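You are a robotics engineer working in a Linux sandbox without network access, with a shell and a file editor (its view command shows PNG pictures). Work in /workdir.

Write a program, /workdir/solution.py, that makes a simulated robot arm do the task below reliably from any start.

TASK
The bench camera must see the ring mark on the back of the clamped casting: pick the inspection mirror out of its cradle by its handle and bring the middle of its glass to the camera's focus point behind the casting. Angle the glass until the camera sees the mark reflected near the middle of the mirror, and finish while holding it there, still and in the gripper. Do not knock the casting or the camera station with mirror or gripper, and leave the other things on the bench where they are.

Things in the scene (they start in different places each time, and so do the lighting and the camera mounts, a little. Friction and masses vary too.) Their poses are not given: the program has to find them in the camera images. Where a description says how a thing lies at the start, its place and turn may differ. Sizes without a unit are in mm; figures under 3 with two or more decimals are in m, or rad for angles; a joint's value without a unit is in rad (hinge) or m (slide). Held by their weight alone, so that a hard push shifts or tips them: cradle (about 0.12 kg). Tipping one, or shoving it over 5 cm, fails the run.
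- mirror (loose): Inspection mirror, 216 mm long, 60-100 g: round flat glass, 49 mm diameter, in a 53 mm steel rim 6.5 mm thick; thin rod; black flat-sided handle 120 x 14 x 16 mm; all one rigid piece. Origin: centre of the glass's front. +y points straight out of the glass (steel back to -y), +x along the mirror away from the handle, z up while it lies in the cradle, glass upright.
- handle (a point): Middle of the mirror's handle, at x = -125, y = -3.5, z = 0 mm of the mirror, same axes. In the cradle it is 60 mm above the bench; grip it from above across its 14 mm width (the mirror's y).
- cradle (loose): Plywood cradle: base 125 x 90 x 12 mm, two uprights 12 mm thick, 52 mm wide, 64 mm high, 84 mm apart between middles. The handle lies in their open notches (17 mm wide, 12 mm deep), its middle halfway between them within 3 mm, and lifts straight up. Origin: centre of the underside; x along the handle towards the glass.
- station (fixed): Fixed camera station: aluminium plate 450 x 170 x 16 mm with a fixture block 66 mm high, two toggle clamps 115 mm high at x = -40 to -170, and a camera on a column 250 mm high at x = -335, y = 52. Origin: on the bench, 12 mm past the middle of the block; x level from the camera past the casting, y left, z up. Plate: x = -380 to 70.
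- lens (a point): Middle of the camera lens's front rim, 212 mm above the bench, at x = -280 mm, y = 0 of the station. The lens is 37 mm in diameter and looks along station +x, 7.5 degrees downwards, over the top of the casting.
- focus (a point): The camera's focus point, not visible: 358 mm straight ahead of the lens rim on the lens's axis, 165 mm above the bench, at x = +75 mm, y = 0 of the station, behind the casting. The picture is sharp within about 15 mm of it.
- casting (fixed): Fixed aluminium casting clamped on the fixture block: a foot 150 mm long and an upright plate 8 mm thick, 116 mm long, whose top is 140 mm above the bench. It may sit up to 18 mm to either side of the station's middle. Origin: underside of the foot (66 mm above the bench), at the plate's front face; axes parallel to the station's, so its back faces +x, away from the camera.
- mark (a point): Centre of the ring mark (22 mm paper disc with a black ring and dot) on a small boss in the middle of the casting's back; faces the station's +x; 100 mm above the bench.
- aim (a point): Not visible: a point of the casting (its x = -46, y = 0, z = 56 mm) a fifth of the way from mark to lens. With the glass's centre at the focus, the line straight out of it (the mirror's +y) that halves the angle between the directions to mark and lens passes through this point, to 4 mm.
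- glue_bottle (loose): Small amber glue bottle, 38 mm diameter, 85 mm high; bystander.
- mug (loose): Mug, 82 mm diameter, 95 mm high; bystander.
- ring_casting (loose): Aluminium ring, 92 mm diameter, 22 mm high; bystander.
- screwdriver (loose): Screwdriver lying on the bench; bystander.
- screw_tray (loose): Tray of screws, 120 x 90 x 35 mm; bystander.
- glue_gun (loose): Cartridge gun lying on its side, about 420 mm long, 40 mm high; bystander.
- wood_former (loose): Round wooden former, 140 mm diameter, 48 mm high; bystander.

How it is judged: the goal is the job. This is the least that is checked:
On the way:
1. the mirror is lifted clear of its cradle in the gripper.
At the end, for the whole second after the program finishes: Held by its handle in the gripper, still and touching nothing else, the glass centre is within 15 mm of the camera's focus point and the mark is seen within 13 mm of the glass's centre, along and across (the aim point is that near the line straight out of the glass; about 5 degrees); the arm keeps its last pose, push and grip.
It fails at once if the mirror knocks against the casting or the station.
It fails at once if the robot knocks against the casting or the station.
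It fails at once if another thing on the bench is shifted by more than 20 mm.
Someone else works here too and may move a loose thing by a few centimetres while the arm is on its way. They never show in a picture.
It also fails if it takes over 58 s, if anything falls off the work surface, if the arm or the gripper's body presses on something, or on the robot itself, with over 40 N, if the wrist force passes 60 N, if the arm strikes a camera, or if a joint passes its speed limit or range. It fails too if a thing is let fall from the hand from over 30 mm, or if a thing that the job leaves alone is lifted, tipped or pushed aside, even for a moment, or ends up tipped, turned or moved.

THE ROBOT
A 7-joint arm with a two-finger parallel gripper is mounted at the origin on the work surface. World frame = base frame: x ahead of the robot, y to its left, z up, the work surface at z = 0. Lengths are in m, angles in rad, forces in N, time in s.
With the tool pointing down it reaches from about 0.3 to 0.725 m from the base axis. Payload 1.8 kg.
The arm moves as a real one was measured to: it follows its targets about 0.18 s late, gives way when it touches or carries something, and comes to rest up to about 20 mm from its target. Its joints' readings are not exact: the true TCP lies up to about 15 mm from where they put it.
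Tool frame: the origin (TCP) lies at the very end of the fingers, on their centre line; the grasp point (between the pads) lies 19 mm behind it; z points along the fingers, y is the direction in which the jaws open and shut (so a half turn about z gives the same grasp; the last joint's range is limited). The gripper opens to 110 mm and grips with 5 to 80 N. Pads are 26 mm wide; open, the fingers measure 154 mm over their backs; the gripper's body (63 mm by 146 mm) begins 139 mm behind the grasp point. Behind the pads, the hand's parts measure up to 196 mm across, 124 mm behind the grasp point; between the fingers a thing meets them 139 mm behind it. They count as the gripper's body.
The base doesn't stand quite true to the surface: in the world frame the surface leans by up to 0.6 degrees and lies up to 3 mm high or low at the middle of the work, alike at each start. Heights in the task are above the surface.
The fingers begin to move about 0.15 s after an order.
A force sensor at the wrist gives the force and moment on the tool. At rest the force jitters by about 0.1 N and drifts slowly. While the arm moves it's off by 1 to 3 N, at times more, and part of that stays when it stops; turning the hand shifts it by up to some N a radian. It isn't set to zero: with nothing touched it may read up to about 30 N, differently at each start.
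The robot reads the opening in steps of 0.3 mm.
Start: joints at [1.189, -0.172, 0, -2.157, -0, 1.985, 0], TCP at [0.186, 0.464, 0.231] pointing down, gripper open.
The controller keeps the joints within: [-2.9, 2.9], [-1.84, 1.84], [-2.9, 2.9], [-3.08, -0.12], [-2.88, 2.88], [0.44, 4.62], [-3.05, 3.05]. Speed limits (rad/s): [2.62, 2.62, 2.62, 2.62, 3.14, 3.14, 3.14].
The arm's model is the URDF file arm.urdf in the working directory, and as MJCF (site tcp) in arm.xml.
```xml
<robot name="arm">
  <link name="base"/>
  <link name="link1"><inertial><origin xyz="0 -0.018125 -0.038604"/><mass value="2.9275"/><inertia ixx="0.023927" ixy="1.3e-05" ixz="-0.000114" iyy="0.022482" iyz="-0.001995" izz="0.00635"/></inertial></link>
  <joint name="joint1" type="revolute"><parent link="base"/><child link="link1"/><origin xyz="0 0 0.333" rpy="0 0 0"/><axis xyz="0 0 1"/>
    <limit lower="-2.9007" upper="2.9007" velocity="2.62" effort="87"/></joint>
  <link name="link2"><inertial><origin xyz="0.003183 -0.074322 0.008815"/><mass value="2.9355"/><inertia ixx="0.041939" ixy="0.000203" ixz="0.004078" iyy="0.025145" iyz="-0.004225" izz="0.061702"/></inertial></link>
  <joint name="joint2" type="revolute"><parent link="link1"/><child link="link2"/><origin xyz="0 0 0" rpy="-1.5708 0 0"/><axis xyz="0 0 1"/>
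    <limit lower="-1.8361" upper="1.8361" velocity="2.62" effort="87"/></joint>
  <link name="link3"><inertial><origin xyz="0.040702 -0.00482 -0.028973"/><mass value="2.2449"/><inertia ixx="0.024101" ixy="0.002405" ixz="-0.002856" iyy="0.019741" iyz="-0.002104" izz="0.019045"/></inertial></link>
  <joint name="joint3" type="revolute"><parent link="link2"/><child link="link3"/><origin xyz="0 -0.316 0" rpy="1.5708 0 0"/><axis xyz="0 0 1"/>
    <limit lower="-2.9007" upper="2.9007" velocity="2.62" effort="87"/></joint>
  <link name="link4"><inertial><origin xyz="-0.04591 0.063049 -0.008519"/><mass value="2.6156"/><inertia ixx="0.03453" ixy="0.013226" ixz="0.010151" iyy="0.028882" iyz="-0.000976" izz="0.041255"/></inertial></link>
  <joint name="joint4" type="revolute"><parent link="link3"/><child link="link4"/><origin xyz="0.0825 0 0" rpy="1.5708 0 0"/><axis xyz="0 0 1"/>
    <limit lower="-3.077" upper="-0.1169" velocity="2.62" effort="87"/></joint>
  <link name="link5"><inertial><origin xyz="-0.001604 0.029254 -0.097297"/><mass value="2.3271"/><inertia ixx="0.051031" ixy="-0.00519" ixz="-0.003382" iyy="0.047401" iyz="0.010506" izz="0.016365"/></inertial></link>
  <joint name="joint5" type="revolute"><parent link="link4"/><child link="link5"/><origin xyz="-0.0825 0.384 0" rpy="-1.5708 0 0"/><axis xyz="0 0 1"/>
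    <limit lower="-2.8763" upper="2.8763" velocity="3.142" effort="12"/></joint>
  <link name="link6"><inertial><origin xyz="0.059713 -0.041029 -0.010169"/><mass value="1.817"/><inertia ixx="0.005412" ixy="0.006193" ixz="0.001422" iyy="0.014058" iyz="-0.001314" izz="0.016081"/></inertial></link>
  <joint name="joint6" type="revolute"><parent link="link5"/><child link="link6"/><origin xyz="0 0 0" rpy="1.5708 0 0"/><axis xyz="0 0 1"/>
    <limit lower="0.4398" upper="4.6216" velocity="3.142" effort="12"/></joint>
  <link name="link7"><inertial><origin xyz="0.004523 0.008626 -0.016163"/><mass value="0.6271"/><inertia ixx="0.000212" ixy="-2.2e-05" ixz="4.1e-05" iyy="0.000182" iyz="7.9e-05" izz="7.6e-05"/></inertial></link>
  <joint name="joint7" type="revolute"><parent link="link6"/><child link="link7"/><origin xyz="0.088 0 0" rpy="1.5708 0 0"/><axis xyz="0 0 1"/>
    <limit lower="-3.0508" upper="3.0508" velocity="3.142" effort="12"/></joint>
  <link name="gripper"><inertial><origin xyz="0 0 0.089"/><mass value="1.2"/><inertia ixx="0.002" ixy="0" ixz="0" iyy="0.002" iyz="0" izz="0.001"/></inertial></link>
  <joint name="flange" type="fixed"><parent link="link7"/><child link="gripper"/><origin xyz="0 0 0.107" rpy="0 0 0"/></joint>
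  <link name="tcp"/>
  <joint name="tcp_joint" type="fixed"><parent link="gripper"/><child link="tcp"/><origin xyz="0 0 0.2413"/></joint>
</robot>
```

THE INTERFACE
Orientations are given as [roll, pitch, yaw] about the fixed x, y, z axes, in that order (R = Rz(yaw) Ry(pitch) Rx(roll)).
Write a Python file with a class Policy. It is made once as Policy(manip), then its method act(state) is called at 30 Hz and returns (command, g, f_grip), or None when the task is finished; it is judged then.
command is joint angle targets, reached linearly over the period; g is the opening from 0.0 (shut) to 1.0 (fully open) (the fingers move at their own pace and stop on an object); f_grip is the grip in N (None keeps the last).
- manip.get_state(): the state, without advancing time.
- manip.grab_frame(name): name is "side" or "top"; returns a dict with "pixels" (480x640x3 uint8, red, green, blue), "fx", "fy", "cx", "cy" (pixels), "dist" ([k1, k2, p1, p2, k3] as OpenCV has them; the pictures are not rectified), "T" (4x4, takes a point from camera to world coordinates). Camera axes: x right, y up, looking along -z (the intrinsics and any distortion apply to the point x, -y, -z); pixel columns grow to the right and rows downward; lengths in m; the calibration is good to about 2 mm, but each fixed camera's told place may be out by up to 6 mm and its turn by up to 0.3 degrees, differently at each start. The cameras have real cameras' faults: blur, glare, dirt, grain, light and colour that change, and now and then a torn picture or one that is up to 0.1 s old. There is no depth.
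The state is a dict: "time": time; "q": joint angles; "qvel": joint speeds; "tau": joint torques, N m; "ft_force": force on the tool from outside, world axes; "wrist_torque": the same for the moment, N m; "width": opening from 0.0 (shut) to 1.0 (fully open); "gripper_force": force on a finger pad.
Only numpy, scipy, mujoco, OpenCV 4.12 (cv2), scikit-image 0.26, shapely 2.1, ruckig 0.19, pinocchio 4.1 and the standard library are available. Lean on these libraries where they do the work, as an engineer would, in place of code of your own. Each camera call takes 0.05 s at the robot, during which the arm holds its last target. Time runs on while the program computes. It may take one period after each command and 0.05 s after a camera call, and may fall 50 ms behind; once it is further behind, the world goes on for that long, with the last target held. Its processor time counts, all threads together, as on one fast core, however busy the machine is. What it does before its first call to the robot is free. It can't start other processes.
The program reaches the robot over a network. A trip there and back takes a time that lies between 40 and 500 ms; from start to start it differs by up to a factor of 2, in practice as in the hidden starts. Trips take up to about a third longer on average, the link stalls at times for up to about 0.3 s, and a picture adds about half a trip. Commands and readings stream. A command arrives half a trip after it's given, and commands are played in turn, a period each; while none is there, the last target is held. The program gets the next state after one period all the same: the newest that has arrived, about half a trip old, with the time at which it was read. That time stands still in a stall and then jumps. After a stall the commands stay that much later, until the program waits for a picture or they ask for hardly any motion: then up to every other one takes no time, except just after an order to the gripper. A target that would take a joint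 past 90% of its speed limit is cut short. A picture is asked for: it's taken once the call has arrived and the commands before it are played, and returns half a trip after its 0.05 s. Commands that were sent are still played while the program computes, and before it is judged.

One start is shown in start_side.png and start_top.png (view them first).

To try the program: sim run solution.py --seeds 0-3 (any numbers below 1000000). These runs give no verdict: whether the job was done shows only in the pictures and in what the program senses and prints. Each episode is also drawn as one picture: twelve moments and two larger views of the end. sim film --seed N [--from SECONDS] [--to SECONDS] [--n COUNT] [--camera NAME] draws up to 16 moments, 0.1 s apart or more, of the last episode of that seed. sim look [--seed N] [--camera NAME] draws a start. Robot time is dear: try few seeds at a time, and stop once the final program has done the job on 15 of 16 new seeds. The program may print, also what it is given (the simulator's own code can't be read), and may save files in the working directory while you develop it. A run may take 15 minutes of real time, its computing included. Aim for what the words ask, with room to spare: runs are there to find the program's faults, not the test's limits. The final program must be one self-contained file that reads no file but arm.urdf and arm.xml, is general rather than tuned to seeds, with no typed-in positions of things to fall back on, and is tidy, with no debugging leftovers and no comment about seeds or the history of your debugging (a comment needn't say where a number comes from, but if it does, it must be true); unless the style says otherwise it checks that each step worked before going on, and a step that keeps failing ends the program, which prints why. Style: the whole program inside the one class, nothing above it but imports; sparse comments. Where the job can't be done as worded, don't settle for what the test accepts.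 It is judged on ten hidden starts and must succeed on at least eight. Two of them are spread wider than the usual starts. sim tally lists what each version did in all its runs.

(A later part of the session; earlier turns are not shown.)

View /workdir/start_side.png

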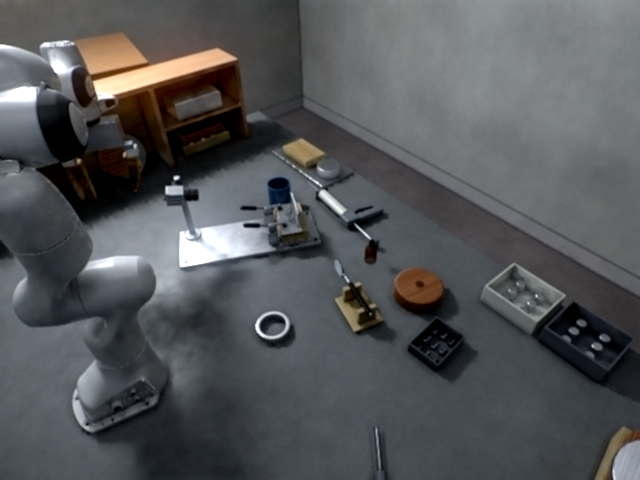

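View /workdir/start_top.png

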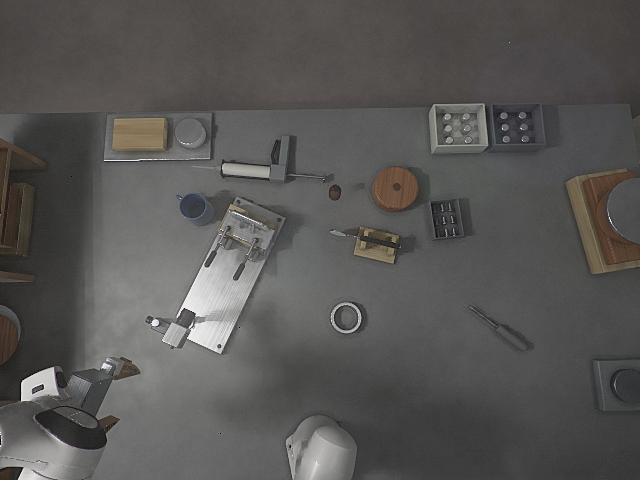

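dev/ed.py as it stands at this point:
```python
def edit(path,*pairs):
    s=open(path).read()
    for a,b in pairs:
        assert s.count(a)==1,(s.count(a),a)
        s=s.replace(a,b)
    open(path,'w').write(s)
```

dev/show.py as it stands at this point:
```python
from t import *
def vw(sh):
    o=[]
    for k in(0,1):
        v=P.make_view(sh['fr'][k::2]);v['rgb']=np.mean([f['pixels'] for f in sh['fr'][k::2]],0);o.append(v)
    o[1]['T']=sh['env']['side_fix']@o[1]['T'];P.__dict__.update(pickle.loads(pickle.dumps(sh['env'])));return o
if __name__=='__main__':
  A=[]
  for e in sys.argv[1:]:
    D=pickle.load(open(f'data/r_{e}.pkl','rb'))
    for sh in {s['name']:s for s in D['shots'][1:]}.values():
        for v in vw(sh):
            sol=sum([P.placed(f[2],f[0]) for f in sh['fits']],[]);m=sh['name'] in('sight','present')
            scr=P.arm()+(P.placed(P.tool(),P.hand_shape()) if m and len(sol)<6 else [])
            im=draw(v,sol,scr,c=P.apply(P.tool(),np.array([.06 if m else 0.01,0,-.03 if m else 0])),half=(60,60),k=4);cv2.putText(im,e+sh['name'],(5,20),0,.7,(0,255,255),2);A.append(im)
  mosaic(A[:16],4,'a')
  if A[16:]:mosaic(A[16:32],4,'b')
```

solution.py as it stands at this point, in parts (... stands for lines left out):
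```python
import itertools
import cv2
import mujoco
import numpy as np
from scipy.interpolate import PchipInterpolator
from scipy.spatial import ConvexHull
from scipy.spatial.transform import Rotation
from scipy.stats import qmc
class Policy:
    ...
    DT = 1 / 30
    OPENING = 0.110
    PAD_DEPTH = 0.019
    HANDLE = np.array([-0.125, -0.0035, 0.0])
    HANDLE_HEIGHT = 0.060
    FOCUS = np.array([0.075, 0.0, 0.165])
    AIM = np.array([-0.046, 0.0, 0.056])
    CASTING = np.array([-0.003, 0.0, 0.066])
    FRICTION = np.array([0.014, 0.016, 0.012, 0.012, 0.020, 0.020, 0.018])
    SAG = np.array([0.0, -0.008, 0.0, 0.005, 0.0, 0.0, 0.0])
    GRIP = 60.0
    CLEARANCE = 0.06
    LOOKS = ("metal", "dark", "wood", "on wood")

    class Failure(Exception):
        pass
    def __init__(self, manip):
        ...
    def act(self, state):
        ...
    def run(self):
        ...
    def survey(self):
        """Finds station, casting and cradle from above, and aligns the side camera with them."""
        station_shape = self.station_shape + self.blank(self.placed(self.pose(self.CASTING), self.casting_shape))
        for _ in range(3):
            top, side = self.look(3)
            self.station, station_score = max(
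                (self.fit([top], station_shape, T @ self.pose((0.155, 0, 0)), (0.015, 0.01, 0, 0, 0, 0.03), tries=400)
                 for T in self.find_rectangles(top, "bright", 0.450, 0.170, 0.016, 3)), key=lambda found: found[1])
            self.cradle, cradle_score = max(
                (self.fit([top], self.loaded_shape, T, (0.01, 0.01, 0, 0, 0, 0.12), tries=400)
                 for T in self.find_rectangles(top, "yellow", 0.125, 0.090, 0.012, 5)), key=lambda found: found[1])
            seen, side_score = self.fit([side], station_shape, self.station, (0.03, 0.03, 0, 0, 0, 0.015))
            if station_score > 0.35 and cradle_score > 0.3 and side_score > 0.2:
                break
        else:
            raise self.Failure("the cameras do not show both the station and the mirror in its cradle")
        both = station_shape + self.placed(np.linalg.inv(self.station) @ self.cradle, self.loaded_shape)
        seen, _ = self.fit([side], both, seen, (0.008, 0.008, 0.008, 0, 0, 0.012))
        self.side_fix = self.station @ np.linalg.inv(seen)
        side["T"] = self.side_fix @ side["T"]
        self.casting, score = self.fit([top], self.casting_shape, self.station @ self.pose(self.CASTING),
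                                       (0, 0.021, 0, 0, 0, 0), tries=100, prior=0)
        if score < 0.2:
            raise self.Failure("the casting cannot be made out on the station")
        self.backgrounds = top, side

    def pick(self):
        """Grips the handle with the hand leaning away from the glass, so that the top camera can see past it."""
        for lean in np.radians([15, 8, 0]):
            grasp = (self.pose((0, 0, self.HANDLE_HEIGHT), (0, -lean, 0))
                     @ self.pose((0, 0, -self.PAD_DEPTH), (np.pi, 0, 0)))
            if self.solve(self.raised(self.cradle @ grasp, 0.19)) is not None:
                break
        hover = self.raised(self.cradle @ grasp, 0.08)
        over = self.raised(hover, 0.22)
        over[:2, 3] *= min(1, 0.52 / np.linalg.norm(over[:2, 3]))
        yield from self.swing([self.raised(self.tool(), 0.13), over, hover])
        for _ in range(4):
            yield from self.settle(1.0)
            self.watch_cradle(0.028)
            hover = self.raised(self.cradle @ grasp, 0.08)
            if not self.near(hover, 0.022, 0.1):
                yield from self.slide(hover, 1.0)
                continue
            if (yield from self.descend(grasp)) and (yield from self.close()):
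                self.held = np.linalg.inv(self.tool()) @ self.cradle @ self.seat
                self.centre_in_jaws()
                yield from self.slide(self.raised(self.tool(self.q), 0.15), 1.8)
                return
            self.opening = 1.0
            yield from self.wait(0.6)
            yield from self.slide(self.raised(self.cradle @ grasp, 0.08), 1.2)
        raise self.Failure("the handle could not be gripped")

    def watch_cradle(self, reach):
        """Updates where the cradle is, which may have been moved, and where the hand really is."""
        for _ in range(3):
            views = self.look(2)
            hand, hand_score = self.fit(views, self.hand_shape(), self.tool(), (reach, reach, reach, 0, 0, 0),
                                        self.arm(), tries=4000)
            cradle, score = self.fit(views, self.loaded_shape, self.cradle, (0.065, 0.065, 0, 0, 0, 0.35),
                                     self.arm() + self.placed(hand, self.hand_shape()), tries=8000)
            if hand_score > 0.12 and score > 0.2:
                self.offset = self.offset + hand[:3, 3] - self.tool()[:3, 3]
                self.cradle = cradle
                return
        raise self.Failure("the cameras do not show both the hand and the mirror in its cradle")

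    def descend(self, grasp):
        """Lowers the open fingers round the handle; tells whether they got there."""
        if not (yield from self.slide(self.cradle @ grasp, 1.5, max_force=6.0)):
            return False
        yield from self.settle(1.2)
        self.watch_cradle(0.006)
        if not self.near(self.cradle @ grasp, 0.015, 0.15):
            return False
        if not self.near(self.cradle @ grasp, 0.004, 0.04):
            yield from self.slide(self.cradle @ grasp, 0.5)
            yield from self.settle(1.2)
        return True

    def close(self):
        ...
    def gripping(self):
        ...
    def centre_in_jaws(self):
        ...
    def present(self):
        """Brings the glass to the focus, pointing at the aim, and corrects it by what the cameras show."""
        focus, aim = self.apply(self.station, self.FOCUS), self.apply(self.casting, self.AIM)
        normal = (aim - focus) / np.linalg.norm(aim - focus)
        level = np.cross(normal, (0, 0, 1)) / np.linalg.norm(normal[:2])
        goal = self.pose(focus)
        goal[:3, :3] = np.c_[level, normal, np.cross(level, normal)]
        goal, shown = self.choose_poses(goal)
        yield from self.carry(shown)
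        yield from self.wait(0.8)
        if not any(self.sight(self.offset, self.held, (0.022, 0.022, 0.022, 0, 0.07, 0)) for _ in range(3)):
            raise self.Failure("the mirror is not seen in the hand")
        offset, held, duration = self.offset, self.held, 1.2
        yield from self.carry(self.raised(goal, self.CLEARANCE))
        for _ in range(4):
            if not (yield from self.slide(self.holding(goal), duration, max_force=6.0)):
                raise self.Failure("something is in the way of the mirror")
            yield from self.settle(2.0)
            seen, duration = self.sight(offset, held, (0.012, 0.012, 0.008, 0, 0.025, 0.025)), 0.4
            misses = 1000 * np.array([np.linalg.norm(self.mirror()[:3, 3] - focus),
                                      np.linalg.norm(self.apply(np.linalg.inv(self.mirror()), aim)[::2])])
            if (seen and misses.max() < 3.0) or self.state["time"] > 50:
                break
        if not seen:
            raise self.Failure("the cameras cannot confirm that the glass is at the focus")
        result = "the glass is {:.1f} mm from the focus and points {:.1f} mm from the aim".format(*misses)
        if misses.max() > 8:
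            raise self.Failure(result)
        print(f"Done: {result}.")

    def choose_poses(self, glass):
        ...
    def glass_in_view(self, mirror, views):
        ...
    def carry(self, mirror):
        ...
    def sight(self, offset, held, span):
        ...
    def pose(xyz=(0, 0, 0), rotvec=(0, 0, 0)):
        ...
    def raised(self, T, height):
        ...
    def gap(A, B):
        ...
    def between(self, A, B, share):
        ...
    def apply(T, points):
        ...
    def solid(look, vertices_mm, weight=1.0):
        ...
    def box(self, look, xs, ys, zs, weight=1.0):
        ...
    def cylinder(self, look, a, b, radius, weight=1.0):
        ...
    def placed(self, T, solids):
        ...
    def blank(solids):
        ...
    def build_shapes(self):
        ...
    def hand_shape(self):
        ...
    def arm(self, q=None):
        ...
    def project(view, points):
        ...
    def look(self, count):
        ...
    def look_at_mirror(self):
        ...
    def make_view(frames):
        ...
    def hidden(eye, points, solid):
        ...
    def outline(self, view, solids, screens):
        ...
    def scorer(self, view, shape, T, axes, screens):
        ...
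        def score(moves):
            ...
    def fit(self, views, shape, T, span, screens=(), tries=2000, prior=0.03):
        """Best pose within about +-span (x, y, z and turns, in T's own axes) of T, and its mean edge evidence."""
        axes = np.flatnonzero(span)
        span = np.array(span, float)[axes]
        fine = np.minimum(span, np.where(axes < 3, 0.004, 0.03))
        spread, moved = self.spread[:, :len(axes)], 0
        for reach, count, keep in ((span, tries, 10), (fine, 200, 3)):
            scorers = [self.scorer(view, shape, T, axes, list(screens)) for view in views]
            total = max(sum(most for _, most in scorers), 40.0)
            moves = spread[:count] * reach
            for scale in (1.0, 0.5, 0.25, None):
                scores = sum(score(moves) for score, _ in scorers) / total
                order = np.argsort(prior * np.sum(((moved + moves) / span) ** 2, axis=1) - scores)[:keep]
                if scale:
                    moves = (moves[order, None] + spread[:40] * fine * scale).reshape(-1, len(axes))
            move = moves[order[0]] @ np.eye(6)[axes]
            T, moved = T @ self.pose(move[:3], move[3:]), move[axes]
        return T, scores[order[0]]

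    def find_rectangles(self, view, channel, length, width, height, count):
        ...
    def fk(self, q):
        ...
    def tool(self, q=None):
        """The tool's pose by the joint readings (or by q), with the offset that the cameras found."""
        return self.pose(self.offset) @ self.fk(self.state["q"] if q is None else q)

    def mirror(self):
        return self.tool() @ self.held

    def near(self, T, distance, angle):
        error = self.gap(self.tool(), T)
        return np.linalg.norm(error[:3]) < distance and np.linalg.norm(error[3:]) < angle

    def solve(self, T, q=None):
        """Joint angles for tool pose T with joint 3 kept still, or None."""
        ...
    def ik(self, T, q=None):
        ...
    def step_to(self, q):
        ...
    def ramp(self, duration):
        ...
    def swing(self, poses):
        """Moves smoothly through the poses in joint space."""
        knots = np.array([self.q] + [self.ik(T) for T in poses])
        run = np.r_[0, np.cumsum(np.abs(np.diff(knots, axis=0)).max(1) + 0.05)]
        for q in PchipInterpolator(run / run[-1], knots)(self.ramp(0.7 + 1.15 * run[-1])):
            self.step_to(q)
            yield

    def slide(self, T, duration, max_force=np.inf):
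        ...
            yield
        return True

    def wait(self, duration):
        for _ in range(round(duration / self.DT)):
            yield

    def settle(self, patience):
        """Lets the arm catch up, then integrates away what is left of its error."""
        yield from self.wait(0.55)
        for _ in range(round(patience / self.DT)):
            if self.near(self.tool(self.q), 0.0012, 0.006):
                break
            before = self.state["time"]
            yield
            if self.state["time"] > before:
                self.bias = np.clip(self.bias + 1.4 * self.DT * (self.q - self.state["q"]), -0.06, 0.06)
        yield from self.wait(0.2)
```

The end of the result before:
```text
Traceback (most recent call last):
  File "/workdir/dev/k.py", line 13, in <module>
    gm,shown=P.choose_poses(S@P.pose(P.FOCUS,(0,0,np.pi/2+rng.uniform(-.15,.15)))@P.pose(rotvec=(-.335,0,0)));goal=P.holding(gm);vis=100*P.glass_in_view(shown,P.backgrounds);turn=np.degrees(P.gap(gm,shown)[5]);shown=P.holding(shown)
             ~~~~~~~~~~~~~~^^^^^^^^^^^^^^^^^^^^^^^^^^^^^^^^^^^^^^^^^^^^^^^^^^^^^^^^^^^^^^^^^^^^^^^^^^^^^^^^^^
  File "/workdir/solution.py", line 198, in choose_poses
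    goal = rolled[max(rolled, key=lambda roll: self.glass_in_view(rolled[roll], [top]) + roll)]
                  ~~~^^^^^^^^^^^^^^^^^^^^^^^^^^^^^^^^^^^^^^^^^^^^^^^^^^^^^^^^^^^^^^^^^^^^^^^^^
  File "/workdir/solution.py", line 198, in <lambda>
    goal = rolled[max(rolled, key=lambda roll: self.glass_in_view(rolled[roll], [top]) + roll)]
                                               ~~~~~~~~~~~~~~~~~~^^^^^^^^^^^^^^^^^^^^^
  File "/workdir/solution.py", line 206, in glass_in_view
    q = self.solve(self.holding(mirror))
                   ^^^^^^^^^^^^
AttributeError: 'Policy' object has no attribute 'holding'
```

```bash
cd /workdir; python - <<'E'
import sys;sys.path.insert(0,'dev')
from ed import edit
edit('solution.py',("    def near(self","    def holding(self, mirror):\n        return mirror @ np.linalg.inv(self.held)\n\n    def near(self"))
E
OMP_NUM_THREADS=1 python dev/k.py
```

```text
44 100 0 [583.8   3.6   0.    0.    0.  -82.1]
40 100 40 [603.2  88.5   0.    0.    0.  -19.5]
40 98 40 [603.2 -25.5   0.    0.    0.  -24.6]
55 100 50 [476.1 127.9   0.    0.    0.  -39.7]
41 100 -30 [594.  121.6   0.    0.    0.  -36.8]
43 100 40 [515.2  70.6   0.    0.    0.  -22.7]
41 100 0 [574.8  24.8   0.    0.    0.  -57.6]
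41 100 0 [624.9 164.    0.    0.    0.  -68.2]
41 100 0 [544.6 166.9   0.    0.    0.  -68.9]
41 100 -20 [571.9  12.6   0.    0.    0.  -38. ]
47 100 -10 [582.1 207.4   0.    0.    0.  -54.2]
53 95 -10 [659.  214.2   0.    0.    0.  -52.8]
44 100 -30 [537.1 147.7   0.    0.    0.  -35.2]
46 98 20 [653.3 -75.4   0.    0.    0.  -24.5]
55 45 0 [481.6 -41.3   0.    0.    0.  -58.9]
0 [ -58.7  -53.9    0.  -167.3  -52.    81.1 -160.3] [ 68.1  50.9   0.  -47.6  52.  178.2  59.5]
[  15.     1.9   11.    45.    -9.4  -11.9  118.3 1000.  1000.  1000.  1000.    39.3  171.    38.2  170.5   39.6  121.8]
[  15.     2.    15.2  100.     9.4  160.3  118.4 1000.  1000.  1000.  1000.    70.5  183.5   68.8  190.4   55.3  140.4]
[  15.     2.    12.8   98.9    6.7   94.1  118.3 1000.  1000.  1000.  1000.    57.7  180.9   57.3  175.6   46.4  125.7]
```

```bash
cd /workdir; mkdir -p data/old; cat > dev/go.sh <<'E'
cd /workdir; cat solution.py dev/wrap.py > dev/logged.py; sim run dev/logged.py --seeds $1 > data/out.txt; cat data/out.txt
python dev/show.py $(awk '$1=="id"{print $2}' data/out.txt)
E
sed -i 's/half=(60,60),k=4/half=(55,50),k=4/' dev/show.py; bash dev/go.sh 4-7
```

View /workdir/data/a.png

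```text
seed 4: ran (45.93 s, 1.37 s of it while the program computed)
  peaks (forces smoothed over 0.04 s; joint_speed as a share of its limit): {'wrist_N': 6.38, 'joint_speed': 0.8}
  printed:
    survey 1.7 track [-0. -0. -0. -0. -0.  0.] off [0. 0. 0.]
    pick 9.5 track [ 2.7 -2.3 -0.4 -8.  -7.4  3.9] off [0. 0. 0.]
        fit 7 [  0.1 -12.1   1.1  -0.    0.    0. ] 0.42
        fit 11 [ 1.  -0.6  0.   0.   0.   3.6] 0.52
    descend 14.3 track [ 2.  -2.5 -0.5 -6.  -5.  -1.8] off [-9.9  7.  -1.2]
        fit 7 [-0.3  0.3 -0.7 -0.   0.   0. ] 0.33
        fit 11 [ 0.2  0.2  0.   0.   0.  -1.9] 0.51
    <genexpr> 23.2 track [ 4.7  9.5  2.8 -3.9 -3.2 18.5] off [-9.9  6.4 -0.5]
        fit 4 [-13.9  -9.4  -6.2   0.   15.7   0. ] 0.37
    present 31.1 track [ 3.2 -0.7  1.6 -2.9 -6.8 -3.4] off [-15.3  -9.9  -5.5]
        fit 4 [ 3.2  1.  -0.5 -0.   0.1 -5.5] 0.45
    present 35.5 track [ 1.4  1.   1.6  3.4 -1.1  4.5] off [-14.4  -6.6  -5.8]
        fit 4 [  6.3   0.3  -1.7   0.   -2.  -13. ] 0.49
    present 40.0 track [-0.7 -1.4 -0.2 -6.4 -0.7  9.5] off [-12.   -4.3  -6.1]
        fit 4 [ 3.9 -0.4  2.  -0.  -0.5 -8.3] 0.47
    present 44.4 track [ 1.4 -1.1 -0.8 -2.3 -2.1 -2. ] off [-14.   -6.6  -2.9]
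        fit 4 [ 5.3  0.7 -1.6 -0.   3.9 -7.3] 0.48
    Done: the glass is 5.2 mm from the focus and points 5.6 mm from the aim.
    id 14489
seed 5: ran (44.41 s, 1.45 s of it while the program computed)
  peaks (forces smoothed over 0.04 s; joint_speed as a share of its limit): {'wrist_N': 3.57, 'joint_speed': 0.76}
  printed:
    survey 1.7 track [ 0.  0.  0.  0. -0. -0.] off [0. 0. 0.]
    pick 9.4 track [ 2.5  1.2 -3.   0.9  2.3  3.3] off [0. 0. 0.]
        fit 7 [  4.   -5.8 -14.    0.    0.    0. ] 0.4
        fit 11 [-0.5 -0.8  0.   0.   0.   6.5] 0.33
    descend 14.2 track [ 2.2  1.3 -1.5  0.2  1.   1.5] off [-3.8  4.2 14.6]
        fit 7 [ 0.  -0.1  0.8 -0.  -0.   0. ] 0.34
        fit 11 [-0.7 -0.1  0.   0.   0.  -8. ] 0.34
    <genexpr> 24.9 track [ 1.5  6.4  0.1 -4.5  0.8 17.9] off [-3.8  4.5 13.8]
        fit 4 [-12.4  -0.4  -5.    0.   19.4   0. ] 0.44
    present 30.2 track [ 2.6 -0.5 -0.7 -0.1  0.5 -0.5] off [-12.3  -3.5   7.3]
        fit 4 [ 1.9 -2.8 -0.4  0.  11.  -7.4] 0.44
    present 34.8 track [ 1.  -0.8  0.4  5.9 -3.9  0. ] off [-9.3 -4.9  8.1]
        fit 4 [ 0.2 -3.6  0.7  0.   9.2 -5.6] 0.43
    present 39.2 track [ 1.9  0.7 -1.   1.3  1.6  0.5] off [-10.7  -6.2   9.1]
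        fit 4 [ 2.2 -2.8  0.1  0.   9.  -4.6] 0.43
    present 42.9 track [-0.6 -0.7  0.1 -0.8  0.3 -0.7] off [-9.2 -4.6  8.7]
        fit 4 [ 0.6 -3.7  1.3  0.   6.2 -7.9] 0.4
    Done: the glass is 3.1 mm from the focus and points 2.3 mm from the aim.
    id 18207
seed 6: ran (36.39 s, 1.23 s of it while the program computed)
  peaks (forces smoothed over 0.04 s; joint_speed as a share of its limit): {'wrist_N': 3.25, 'joint_speed': 0.7}
  printed:
    survey 1.3 track [-0.  0. -0. -0.  0.  0.] off [0. 0. 0.]
    pick 8.4 track [ 3.2 -0.8 -1.5 -3.2 -3.7  3.2] off [0. 0. 0.]
        fit 7 [  2.1 -13.8 -10.8  -0.   -0.   -0. ] 0.4
        fit 11 [-1.4  0.1  0.   0.   0.   8. ] 0.41
    descend 12.9 track [ 3.7 -2.  -0.2 -5.3 -5.3 -1.1] off [-13.6   3.   10.9]
        fit 7 [-2.  -0.1  0.5 -0.   0.   0. ] 0.36
        fit 11 [ 0.  0.  0.  0.  0. -0.] 0.42
    <genexpr> 23.8 track [ 4.5  9.7  1.8 -3.8 -2.1 20.1] off [-14.2   1.2   9.8]
        fit 4 [-8.5 -3.2 -6.7  0.  16.1  0. ] 0.34
    present 30.8 track [ 2.2  0.1 -0.7 -0.5 -0.8 -0.8] off [-18.1  -7.    3.2]
        fit 4 [ 2.7  0.2  1.4 -0.   3.6 -1.2] 0.32
    present 34.9 track [ 1.6 -0.8 -0.6 -1.6 -0.5 -0.2] off [-16.9  -4.7   5. ]
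        fit 4 [ 2.2  0.4  1.5  0.   4.6 -0.4] 0.34
    Done: the glass is 1.7 mm from the focus and points 1.5 mm from the aim.
    id 13417
seed 7: ran (33.22 s, 1.25 s of it while the program computed)
  peaks (forces smoothed over 0.04 s; joint_speed as a share of its limit): {'wrist_N': 3.79, 'joint_speed': 0.74}
  printed:
    survey 1.1 track [-0.  0.  0.  0. -0.  0.] off [0. 0. 0.]
    pick 8.5 track [ 3.4 -2.1  0.  -7.7 -6.6  3.7] off [0. 0. 0.]
        fit 7 [ 5.  -6.  -2.8  0.   0.  -0. ] 0.39
        fit 11 [-0.4 -0.2  0.   0.   0.   4.9] 0.49
    descend 13.0 track [ 1.4 -1.5 -3.6 -2.5 -0.5 -1.1] off [-1.8  7.1  3.9]
        fit 7 [-0.2 -0.3 -0.2  0.   0.  -0. ] 0.36
        fit 11 [ -0.4   0.1   0.    0.    0.  -36.1] 0.48
    <genexpr> 21.3 track [ 3.8  9.9  2.1 -4.  -2.4 18.4] off [-2.2  7.1  4.1]
        fit 4 [-14.1  -5.3  -3.8   0.   20.5   0. ] 0.38
    present 27.7 track [ 1.7  0.7  0.8  0.6 -6.6 -0.5] off [-9.6 -5.9  0. ]
        fit 4 [ 0.8  1.5  1.   0.   5.1 -2.5] 0.43
    present 31.7 track [ 1.  -0.2 -1.  -0.6 -0.4 -0.4] off [-10.3  -4.1   0.6]
        fit 4 [ 1.   1.6  0.6  0.   1.6 -3. ] 0.39
    Done: the glass is 1.9 mm from the focus and points 2.0 mm from the aim.
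    id 19663
seed 4 drawn, picture: /workdir/pics/film_19_4.png
seed 5 drawn, picture: /workdir/pics/film_19_5.png
seed 6 drawn, picture: /workdir/pics/film_19_6.png
seed 7 drawn, picture: /workdir/pics/film_19_7.png
4 run
```

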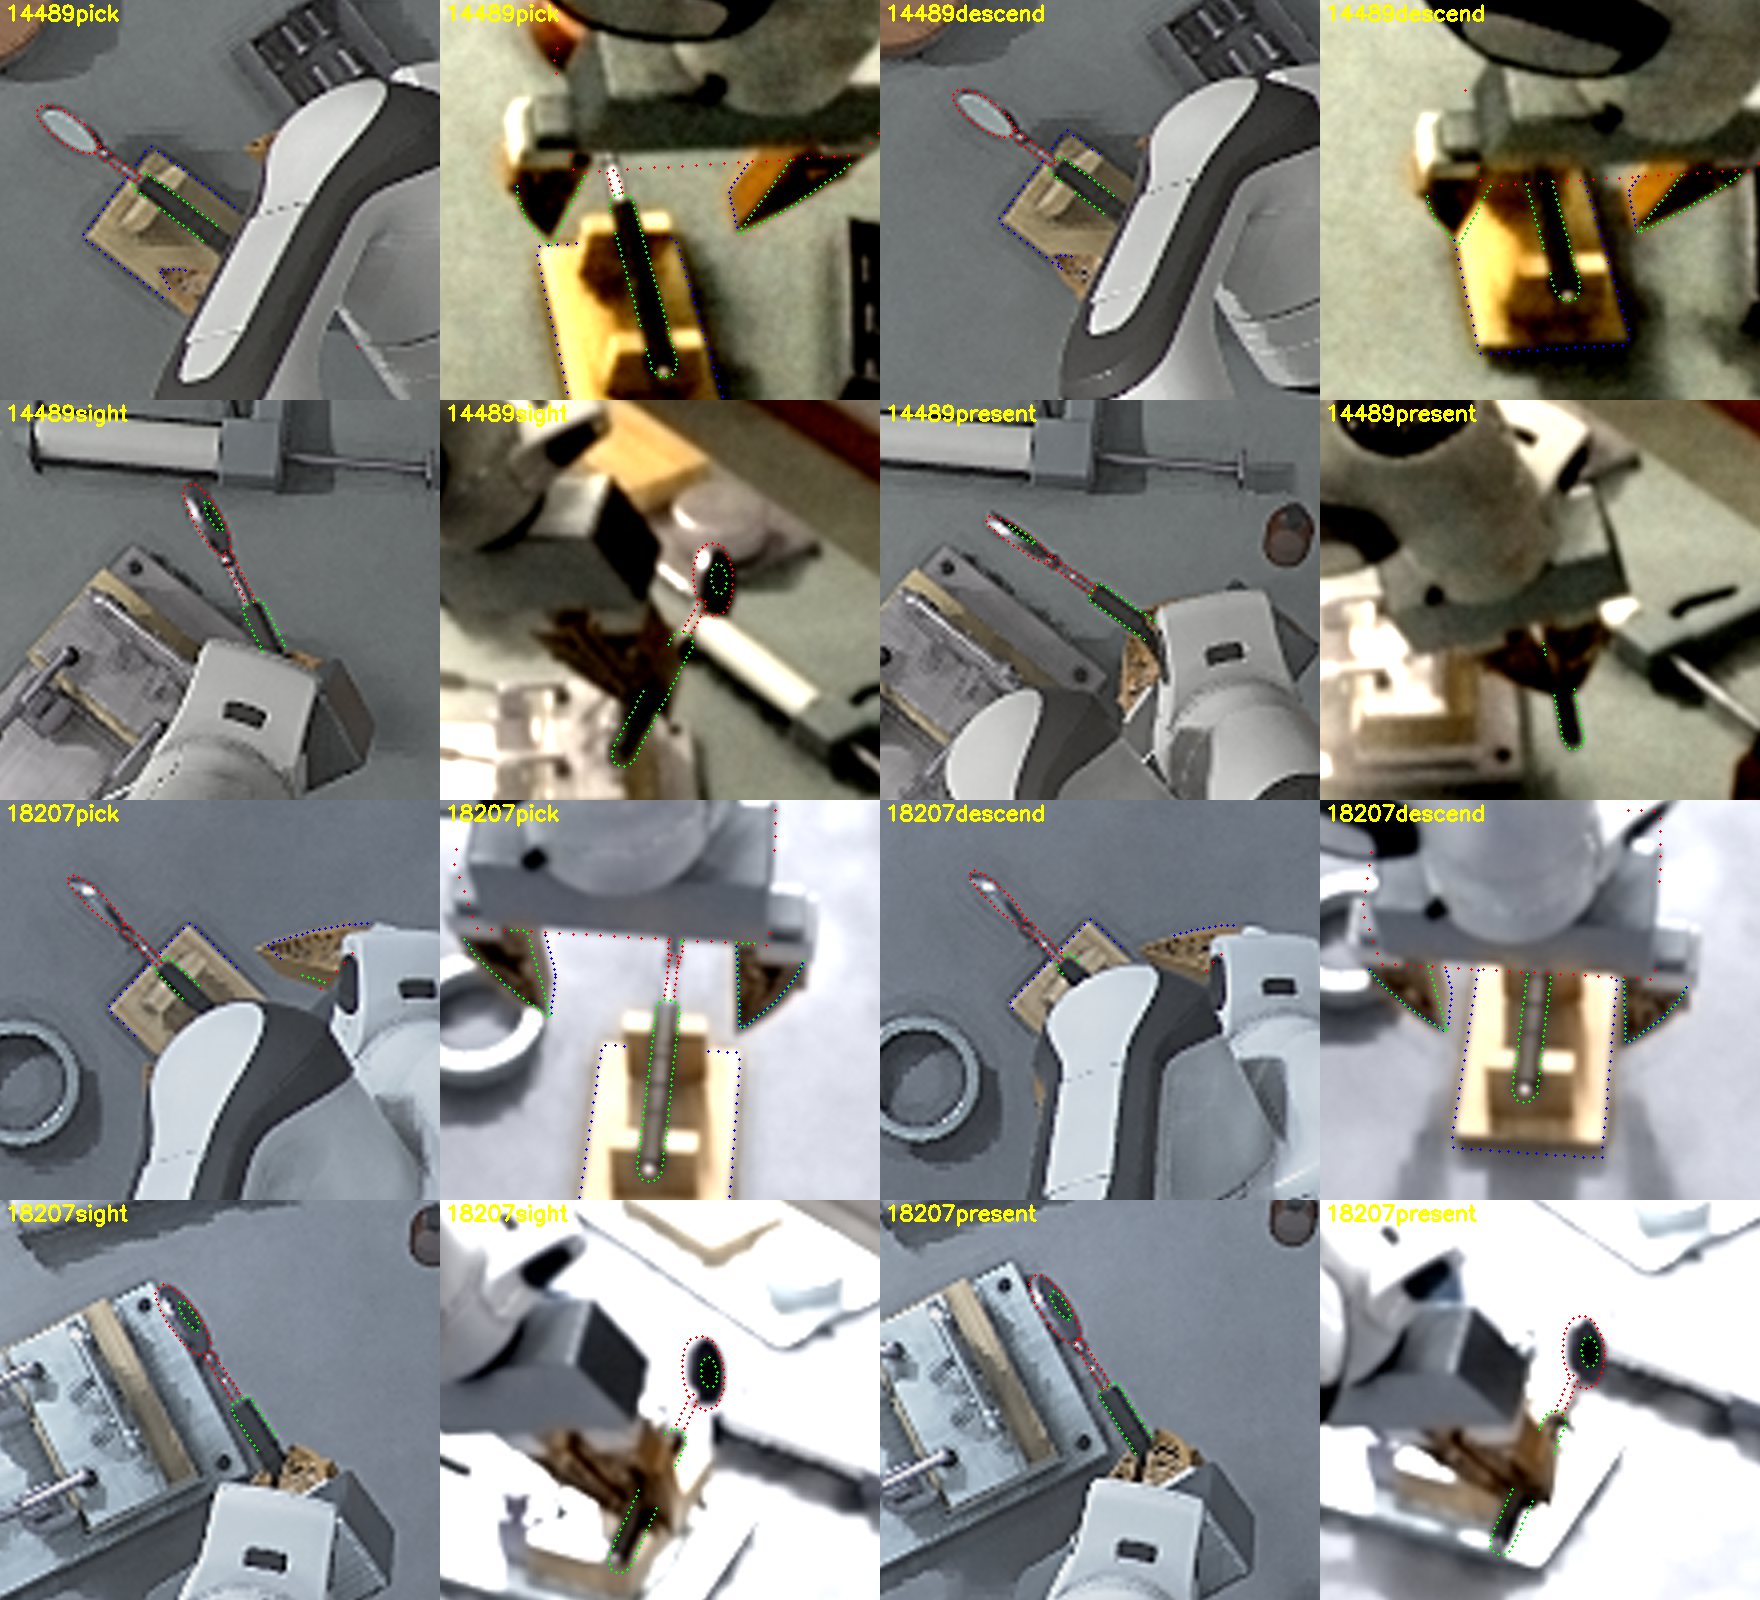

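```bash
cd /workdir; cat > dev/h.py <<'E'
from show import *
from scipy.optimize import least_squares
import glob
obs=[];fs=sorted(glob.glob('data/r_*'))
for n,f in enumerate(fs):
    D=pickle.load(open(f,'rb'));s0=D['shots'][0];s0['env']['side_fix']=D['shots'][1]['env']['side_fix'];bg=vw(s0);h0=None
    for sh in D['shots'][1:]:
        q=sh['env']['state']['q']
        if sh['name'] in('pick','descend'):obs.append((n,q,None,sh['fits'][0][2]))
        else:
            if h0 is None:h0=sh['env']['held']
            V=vw(sh);V+=[dict(v,slopes=v['slopes']-b['slopes']) for v,b in zip(V,bg)]
            R,_=P.fit(V,P.mirror_shape,sh['fits'][0][2],(.006,.006,.012,0,.04,.02),P.arm()+P.placed(P.tool(),P.hand_shape()),tries=8000,prior=.005);obs.append((n,q,h0,R))
    L=D['log'];t=np.array([l[0]['time'] for l in L]);F=np.array([l[0]['ft_force'] for l in L]);F=np.linalg.norm(F-F[0],axis=1);w=np.array([l[0]['gripper_force'] for l in L]);i=np.argmax(w>30)
    G=P.fk(L[i][0]['q']);d=np.array([P.gap(G,P.fk(l[0]['q']))*1000 for l in L[i:i+70]]);k=np.argmax(d[:,2]>14)
    print(f,'Fmax',F.max().round(1),'at',t[F.argmax()],'grip at',t[i],'F near grip',F[i-40:i+60].max().round(1),'late',F[i+150:].max().round(1),'lift',d[k])
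    if '14489' in f:
        for i in np.flatnonzero((t>27)&(t<40))[::6]:print(round(t[i],1),(L[i][0]['q']-L[i][1])*1000,L[i][2]*1000)
def res(x):
    r=[x[:7]/.02,x[7:]/np.tile([.005,.005,.004,.003,.003],len(fs))]
    for n,q,h,R in obs:
        p=x[7+5*n:12+5*n];T=P.pose(p[:3])@P.fk(q+x[:7])
        if h is None:r.append(P.gap(T,R)[:3]/.002)
        else:
            d=rel(T@P.pose((p[3],0,p[4]))@h,R);r.append(np.r_[d[:3]/2,d[4:]/.7])
    return np.concatenate(r)
o=least_squares(res,np.zeros(7+5*len(fs)),loss='soft_l1');print('dq',o.x[:7]*1000,np.sqrt(np.diag(np.linalg.inv(o.jac.T@o.jac)))[:7]*1000,np.std(o.fun),np.std(res(o.x*0)));print(o.x[7:].reshape(-1,5)*1000)
for n,q,h,R in {o[0]:o for o in obs}.values():print(rel(P.fk(q)@h,P.fk(q+o.x[:7])@h))
E
OMP_NUM_THREADS=1 python dev/h.py
```

```text
data/r_13417.pkl Fmax 4.3 at 3.7833 grip at 16.7833 F near grip 2.3 late 1.2 lift [  3.2  -5.2  14.8 -10.   -8.8   3.5]
data/r_1446.pkl Fmax 5.1 at 4.6083 grip at 14.925 F near grip 1.8 late 1.8 lift [  5.   -4.7  15.8 -10.6  -8.8  -0.3]
data/r_14489.pkl Fmax 7.6 at 4.55 grip at 15.8167 F near grip 1.9 late 2.1 lift [  5.   -5.1  14.7  -9.4 -13.4  -1.5]
27.0 [ -4.9 -19.1   2.9  -3.1 -66.2 -36.7  63. ] [ 14.    8.    1.6  -4.3  20.   20.  -18. ]
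27.2 [  0.1   5.8   2.9  -3.5 -27.4 -16.3  24.7] [ 14.    8.    1.6  -4.3  20.   20.  -18. ]
27.4 [  2.9  16.2   2.9  -3.5 -11.4  -6.6   8.3] [ 14.    8.    1.6  -4.3  20.   20.  -18. ]
27.6 [  3.   16.2   3.   -3.5 -11.   -5.5   7.7] [ 14.    8.    1.6  -4.3  20.   20.  -18. ]
27.8 [  3.   16.2   2.9  -3.5 -11.   -5.4   7.7] [ 13.2   3.5   0.8  -3.3  23.1  21.5 -20.2]
28.0 [  3.   16.2   2.9  -3.5 -10.6  -4.6   7.5] [ 12.3  -1.   -0.   -2.3  26.2  23.  -22.3]
28.2 [ 3.  16.2  2.9 -3.4 -8.1  0.4  5.7] [ 11.5  -5.6  -0.9  -1.4  28.7  23.5 -24.1]
28.4 [ 3.  16.2  2.9 -1.4 -4.6  5.   3.8] [ 10.6 -10.1  -1.7  -0.7  30.4  22.6 -25.4]
28.6 [ 3.  16.   2.9  2.4 -1.7  7.4  2.5] [  9.8 -14.6  -2.5  -0.9  31.2  20.7 -26.2]
28.8 [ 3.  13.6  3.   4.4  0.3  7.8  1.7] [  8.9 -18.7  -3.3  -2.   31.3  18.6 -26.8]
29.0 [3.  9.3 3.  4.5 1.6 7.8 1.5] [  8.1 -21.8  -4.2  -3.2  31.   16.4 -27.2]
29.2 [3.  5.6 2.4 4.5 2.1 7.8 1.4] [  7.2 -23.7  -4.9  -4.5  30.4  14.2 -27.6]
29.4 [3.  4.  1.4 4.5 2.1 7.8 1.1] [  6.4 -25.   -5.4  -5.8  29.8  12.  -28. ]
29.6 [3.  3.2 0.2 4.5 2.1 7.8 0.6] [  5.5 -25.9  -5.6  -7.   29.2   9.8 -28.2]
29.8 [ 3.1  3.1 -0.6  4.5  2.1  7.9  0.3] [  5.1 -25.9  -5.6  -6.9  29.1   9.2 -27.9]
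31.3 [ 8.4  3.8 -1.   3.4  2.9 12.6  7. ] [-11.9 -25.4  -5.6   3.5  13.8 -16.5 -19. ]
31.5 [10.5  4.2 -1.9  2.8  3.3 15.2 10.7] [-13.4 -25.1  -5.6   7.1   7.5 -19.  -18.2]
31.7 [-1.5  3.2 -1.9  3.4  3.3 14.4  5.1] [-13.4 -25.1  -5.6   7.1   7.5 -19.  -18.2]
31.9 [-7.8  1.3 -2.   5.9  3.3 10.6 -0.5] [-13.4 -25.1  -5.6   7.1   7.5 -19.  -18.2]
32.1 [-7.9  0.9 -2.   6.1  3.3  9.8 -0.6] [-12.7 -25.2  -5.4   6.5   7.2 -20.  -18.2]
32.3 [-7.9  0.9 -2.   6.1  3.3  9.6 -0.7] [-10.5 -25.5  -4.8   4.8   6.3 -22.6 -18. ]
32.5 [-7.9  0.9 -2.   6.1  3.3  7.4 -1.3] [ -8.3 -25.7  -4.3   3.1   5.4 -25.1 -17.7]
32.7 [-7.9  0.9 -2.   6.1  3.3  2.3 -2.7] [ -6.1 -25.9  -3.7   1.4   4.4 -26.4 -17.1]
32.9 [-7.9  0.9 -2.   6.1  3.3 -2.5 -4.2] [ -3.9 -26.2  -3.2  -0.4   3.5 -26.4 -16.1]
33.1 [-7.8  0.9 -2.   6.1  3.3 -6.  -5.3] [ -1.7 -26.4  -2.6  -2.1   2.6 -25.  -14.8]
33.3 [-6.   0.9 -2.   6.1  3.3 -7.4 -5.4] [  0.2 -26.7  -2.   -3.8   1.7 -23.1 -13.3]
33.5 [-3.3  0.9 -2.   6.1  3.3 -7.5 -5.4] [  1.5 -26.9  -1.5  -5.5   0.8 -21.  -11.8]
33.7 [-1.4  0.9 -2.   6.1  3.3 -7.5 -5.4] [  2.  -27.2  -0.9  -7.2  -0.1 -18.9 -10.2]
33.8 [-0.4  0.9 -2.   6.1  3.3 -7.5 -5.4] [  2.1 -27.3  -0.6  -8.1  -0.6 -17.8  -9.5]
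34.1 [ 0.6  0.9 -2.   6.1  3.3 -7.5 -5.4] [  2.1 -27.3  -0.5  -8.4  -0.7 -17.5  -9.2]
35.7 [ 1.3  1.4 -2.   6.2  4.2 -6.8 -5. ] [ -3.  -26.4  -0.5  -8.2  -8.8 -18.3 -10.8]
35.9 [ 6.6  5.9 -2.   8.6 11.4 -1.7 -2. ] [-13.2 -24.2  -0.5  -7.3 -19.2 -19.9 -16.7]
36.1 [ 6.5  6.4 -2.   8.4  8.1 -1.1 -2.5] [-13.4 -24.2  -0.5  -7.3 -19.5 -19.9 -17. ]
36.3 [-0.9  6.4 -2.   7.3 -2.3 -1.1 -6.7] [-13.4 -24.2  -0.5  -7.3 -19.5 -19.9 -17. ]
36.5 [-4.1  6.4 -2.   7.1 -4.  -1.1 -9.4] [-13.4 -24.2  -0.5  -7.3 -19.5 -19.9 -17. ]
36.7 [-4.1  6.4 -2.   7.1 -4.4 -1.1 -9.4] [-12.7 -25.4  -0.2  -8.6 -18.7 -19.7 -15.2]
36.9 [-4.1  6.4 -2.   7.1 -4.4 -1.1 -9.5] [-11.5 -27.2   0.4 -10.6 -17.5 -19.4 -12.6]
37.1 [-4.1  6.4 -2.   6.8 -4.4 -1.1 -9.5] [-10.4 -29.    0.9 -12.5 -16.2 -19.1  -9.9]
37.3 [-4.1  6.4 -2.   6.1 -4.4 -1.1 -9.5] [ -9.2 -30.8   1.5 -14.3 -15.  -18.8  -7.3]
37.5 [-4.1  6.4 -2.   5.4 -4.4 -1.1 -9.4] [ -9.  -31.1   1.6 -14.6 -14.8 -18.8  -6.8]
37.7 [-4.1  6.4 -2.   5.  -4.4 -1.1 -9.5] [ -7.9 -32.9   2.2 -16.  -13.5 -18.5  -4.2]
37.9 [-4.1  6.4 -2.   4.8 -4.4 -1.1 -9.5] [ -6.7 -34.7   2.7 -17.4 -12.3 -18.1  -1.5]
38.1 [-4.1  6.2 -2.   4.5 -4.4 -1.1 -9.4] [ -5.6 -36.5   3.3 -18.7 -11.  -17.8   1.1]
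38.3 [-4.1  4.9 -2.   3.5 -4.4 -1.3 -9.5] [ -4.4 -38.    3.8 -19.8  -9.8 -17.5   3.8]
38.5 [-4.1  3.2 -1.7  2.4 -4.4 -1.8 -9.5] [ -3.3 -39.1   4.4 -20.6  -8.5 -17.1   6.4]
38.7 [-4.1  1.4 -0.7  1.1 -4.4 -1.9 -9.5] [ -2.9 -39.4   4.5 -20.8  -8.1 -16.9   7.3]
data/r_18207.pkl Fmax 5.5 at 4.625 grip at 18.1583 F near grip 2.0 late 1.8 lift [ 2.3 -1.6 15.7 -6.5  1.1 20.2]
data/r_19663.pkl Fmax 5.9 at 4.0417 grip at 14.3667 F near grip 2.3 late 1.2 lift [  3.9  -5.   15.3 -11.3 -12.8  -0.6]
data/r_3856.pkl Fmax 5.3 at 3.7833 grip at 13.9833 F near grip 2.2 late 2.3 lift [ 4.  -2.1 15.1 -5.4 -8.3  2. ]
data/r_4274.pkl Fmax 5.2 at 4.675 grip at 17.3583 F near grip 2.0 late 2.1 lift [ 3.9 -2.9 14.1 -5.4 -3.5  0.8]
dq [ 11.1 -12.  -12.6 -19.5   9.6  -9.8  -1.5] [9.4 5.6 8.9 5.6 4.  3.5 5.8] 1.0776838182863346 3.2896836348823304
[[-6.2 -4.  11.1 -1.1 -3.8]
 [11.7  0.8  4.3  1.1  1.3]
 [-2.9 -2.   0.2 -4.6  0.9]
 [ 0.9 -1.1 14.9 -2.8 -0.4]
 [ 2.5 -0.2  4.8 -2.3 -3.4]
 [-2.5 11.3 11.7 -2.3 -1.6]
 [ 9.5  0.9  7.2  2.4 -0.4]]
[-6.6  7.8 -1.4  1.   0.3 -0.3]
[-9.7  4.7 -5.7  0.7  0.8 -0.4]
[-3.5  8.7 -0.1  0.9 -0.  -0.4]
[-9.6  2.2 -4.   0.4  0.8 -0.5]
[-9.3  5.6 -3.2  0.8  0.7 -0.4]
[-8.9  7.  -3.3  1.   0.5 -0.4]
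[-7.9  7.8 -8.   1.   0.7  0. ]
```

```bash
cd /workdir; cat > dev/m.py <<'E'
from show import *
sh=pickle.load(open('data/r_14489.pkl','rb'))['shots'][-1];vw(sh);q=P.state['q'];M=P.fk(q)@P.held
def y(q):
    T=P.fk(q)@P.held;return np.r_[T[:3,3]-M[:3,3],P.apply(np.linalg.inv(T)@M,np.array([0,.13,0]))[::2]]
J=np.array([y(q+d*1e-5)/1e-5 for d in np.eye(7)])
miss=lambda e:np.maximum(np.linalg.norm((e@J)[:,:3],axis=1),np.linalg.norm((e@J)[:,3:],axis=1))*1000
for D in(6,11):
 for ks,km,T in((1.4,1.4,2),(1.4,1.4,4),(2,2,4),(2,0.5,4),(2.5,.5,4),(2.5,0,4),(3.2,0,4),(4,0,4)):
    r=np.random.default_rng(0);N=500;f=np.array([8,12,6,10,24,25,22])*r.uniform(.7,1.3,(N,7))/1000
    e=r.normal(0,.008,(N,7));b=e+f*r.choice([-1,1],(N,7));H=[(e.copy(),e*0)]*D;done=np.zeros(N,bool);tt=np.zeros(N)
    for i in range(T*30+30):
        eo,vo=H[-D];done|=(miss(eo)<1.5)&(miss(vo)<3)|(i>=T*30);tt+=~done/30
        b-=np.where(abs(vo)<.003,ks,km)*eo/30*~done[:,None];u=b-e;v=(u-np.clip(u,-f,f))/.13;e=e+v/30;H.append((e,v+r.normal(0,.0008,(N,7))))
    print(D,ks,km,T,np.percentile(miss(e),[50,90,99]),tt.mean().round(1))
E
python dev/m.py
```

```text
6 1.4 1.4 2 [3.3 6.5 9. ] 1.9
6 1.4 1.4 4 [1.3 3.1 4.7] 3.3
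6 2 2 4 [1.2 2.  3.3] 3.0
6 2 0.5 4 [1.1 1.9 2.8] 3.1
6 2.5 0.5 4 [1.  1.4 2.3] 2.6
6 2.5 0 4 [1.  1.5 2.3] 2.7
6 3.2 0 4 [0.9 1.4 1.6] 2.2
6 4 0 4 [0.8 1.3 1.7] 1.8
11 1.4 1.4 2 [3.4 6.7 9.3] 2.0
11 1.4 1.4 4 [1.8 3.6 5.4] 3.6
11 2 2 4 [2.7 4.7 6. ] 3.8
11 2 0.5 4 [1.  1.7 2.9] 2.9
11 2.5 0.5 4 [1.  1.6 2.5] 2.7
11 2.5 0 4 [0.9 1.5 2.4] 2.6
11 3.2 0 4 [1.4 2.6 3.2] 3.2
11 4 0 4 [2.3 3.8 5.8] 3.7
```

```bash
cd /workdir; python - <<'E'
import sys;sys.path.insert(0,'dev')
from ed import edit
s=open('solution.py').read()
s=s[:s.index("    def settle(self")]+'''    def settle(self, patience, points=((0.04, 0, 0), (-0.04, 0, 0))):
        """Lets the arm catch up, then urges stuck joints on until these points of the tool rest on target."""
        points = np.array(points)
        wanted = self.apply(self.tool(self.q), points)
        yield from self.wait(0.55)
        for _ in range(round(patience / self.DT)):
            speed, before = np.abs(self.state["qvel"]), self.state["time"]
            if np.linalg.norm(self.apply(self.tool(), points) - wanted, axis=1).max() < 0.0015 and speed.max() < 0.008:
                return
            yield
            if self.state["time"] > before:
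                gain = np.where(speed < 0.003, 2.6, 0.5)
                self.bias = np.clip(self.bias + gain * self.DT * (self.q - self.state["q"]), -0.06, 0.06)
        yield from self.wait(0.3)

    def nudge(self, T):
        """A correction too small for the friction lead."""
        for self.q in np.linspace(self.q, self.ik(T, self.q), 7)[1:]:
            yield
'''
open('solution.py','w').write(s)
edit('solution.py',
("[0.014, 0.016, 0.012, 0.012, 0.020, 0.020, 0.018]","[0.009, 0.011, 0.006, 0.010, 0.024, 0.021, 0.020]"),
("[0.0, -0.008, 0.0, 0.005,","[0.0, -0.012, 0.0, 0.002,"),
("0.7 + 1.15 *","0.7 + 1.3 *"),
("(1.0, 0.5, 0.25, None)","(1.0, 0.6, 0.35, 0.2, 0.1, None)"),
('''        offset, held, duration = self.offset, self.held, 1.2
        yield from self.carry(self.raised(goal, self.CLEARANCE))
        for _ in range(4):
            if not (yield from self.slide(self.holding(goal), duration, max_force=6.0)):
                raise self.Failure("something is in the way of the mirror")
            yield from self.settle(2.0)
            seen, duration = self.sight(offset, held, (0.012, 0.012, 0.008, 0, 0.025, 0.025)), 0.4
''','''        offset, held = self.offset, self.held
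        yield from self.carry(self.raised(goal, self.CLEARANCE))
        if not (yield from self.slide(self.holding(goal), 1.2, max_force=6.0)):
            raise self.Failure("something is in the way of the mirror")
        for _ in range(4):
            yield from self.nudge(self.holding(goal))
            yield from self.settle(3.0, self.apply(self.held @ np.linalg.inv(goal), np.array([focus, aim])))
            seen = self.sight(offset, held, (0.012, 0.012, 0.008, 0, 0.025, 0.025))
'''),
('misses.max() < 3.0) or self.state["time"] > 50','misses.max() < 3.0) or self.state["time"] > 47'),
("(0.022, 0.022, 0.022, 0, 0.07, 0)","(0.028, 0.025, 0.022, 0, 0.06, 0)"),
('''            yield from self.slide(self.cradle @ grasp, 0.5)
            yield from self.settle(1.2)''','''            yield from self.nudge(self.cradle @ grasp)
            yield from self.settle(1.5)'''),
('''0.15), 1.8)
''','''0.15), 1.8)
                if not self.gripping():
                    raise self.Failure("the mirror slipped out as it was lifted")
'''),
('''        self.casting, score =''','''        self.cradle = max(  # The glass shows which way round the symmetric cradle stands.
            (self.cradle, self.cradle @ self.pose(rotvec=(0, 0, np.pi))),
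            key=lambda T: self.fit([top, side], self.mirror_shape[1:], T @ self.seat,
                                   (0.005, 0.005, 0, 0, 0, 0), tries=100)[1])
        self.casting, score ='''),
('''        try:
            next(''','''        try:
            if state["time"] > 56:
                raise self.Failure("time is up")
            next('''),
("self.offset + hand[:3, 3]","self.offset + hand[:3, 3]"))
E
cat > dev/rob.py <<'E'
from show import *
import glob
rng=np.random.default_rng(1)
for f in sorted(glob.glob('data/r_*')) if len(sys.argv)<2 else [f'data/r_{e}.pkl' for e in sys.argv[1:]]:
    D=pickle.load(open(f,'rb'));s0=D['shots'][0];s0['env']['side_fix']=D['shots'][1]['env']['side_fix'];P.backgrounds=vw(s0);out=[]
    for sh in {s['name']:s for s in D['shots'][1:]}.values():
        V=vw(sh);P.look=lambda n:list(V);E=[]
        if sh['name']=='present':continue
        for k in range(8):
            P.__dict__.update(pickle.loads(pickle.dumps(sh['env'])))
            if sh['name']=='sight':
                P.offset=P.offset+rng.uniform(-.008,.008,3);ok=P.sight(P.offset,P.held,(0.028, 0.025, 0.022, 0, 0.06, 0));E.append([np.linalg.norm(rel(P.mirror(),sh['fits'][0][2])[:3]) if ok else 999])
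            else:
                P.cradle=P.cradle@P.pose((*rng.uniform(-.05,.05,2),0),(0,0,rng.uniform(-.25,.25)))
                if sh['name']=='pick':P.offset=P.offset+rng.uniform(-.01,.01,3)
                try:P.watch_cradle(.028 if sh['name']=='pick' else .006)
                except P.Failure:E.append([999]*3);continue
                d=rel(P.cradle,sh['fits'][1][2]);E.append([np.linalg.norm(rel(P.tool(),sh['fits'][0][2])[:3]),np.linalg.norm(d[:3]),abs(d[5])])
        out+=[sh['name'],np.max(E,0)]
    print(f,*out)
E
OMP_NUM_THREADS=1 python dev/rob.py
```

```text
data/r_13417.pkl pick [6.6 0.4 0.3] descend [0.3 0.3 0.2] sight [1.6]
data/r_1446.pkl pick [8.5 0.7 0.5] descend [0.4 1.1 0.5] sight [2.2]
data/r_14489.pkl pick [3.7 0.4 0.3] descend [0.7 0.2 0.1] sight [1.]
data/r_18207.pkl pick [2.2 0.3 0.3] descend [0.2 0.5 0.2] sight [1.4]
data/r_19663.pkl pick [5.8 0.6 0.3] descend [0.3 0.5 0.2] sight [1.8]
data/r_3856.pkl pick [20.5  1.   0.8] descend [0.5 7.3 2.5] sight [2.3]
data/r_4274.pkl pick [1.9 0.5 0.2] descend [0.4 0.7 0.2] sight [3.8]
```

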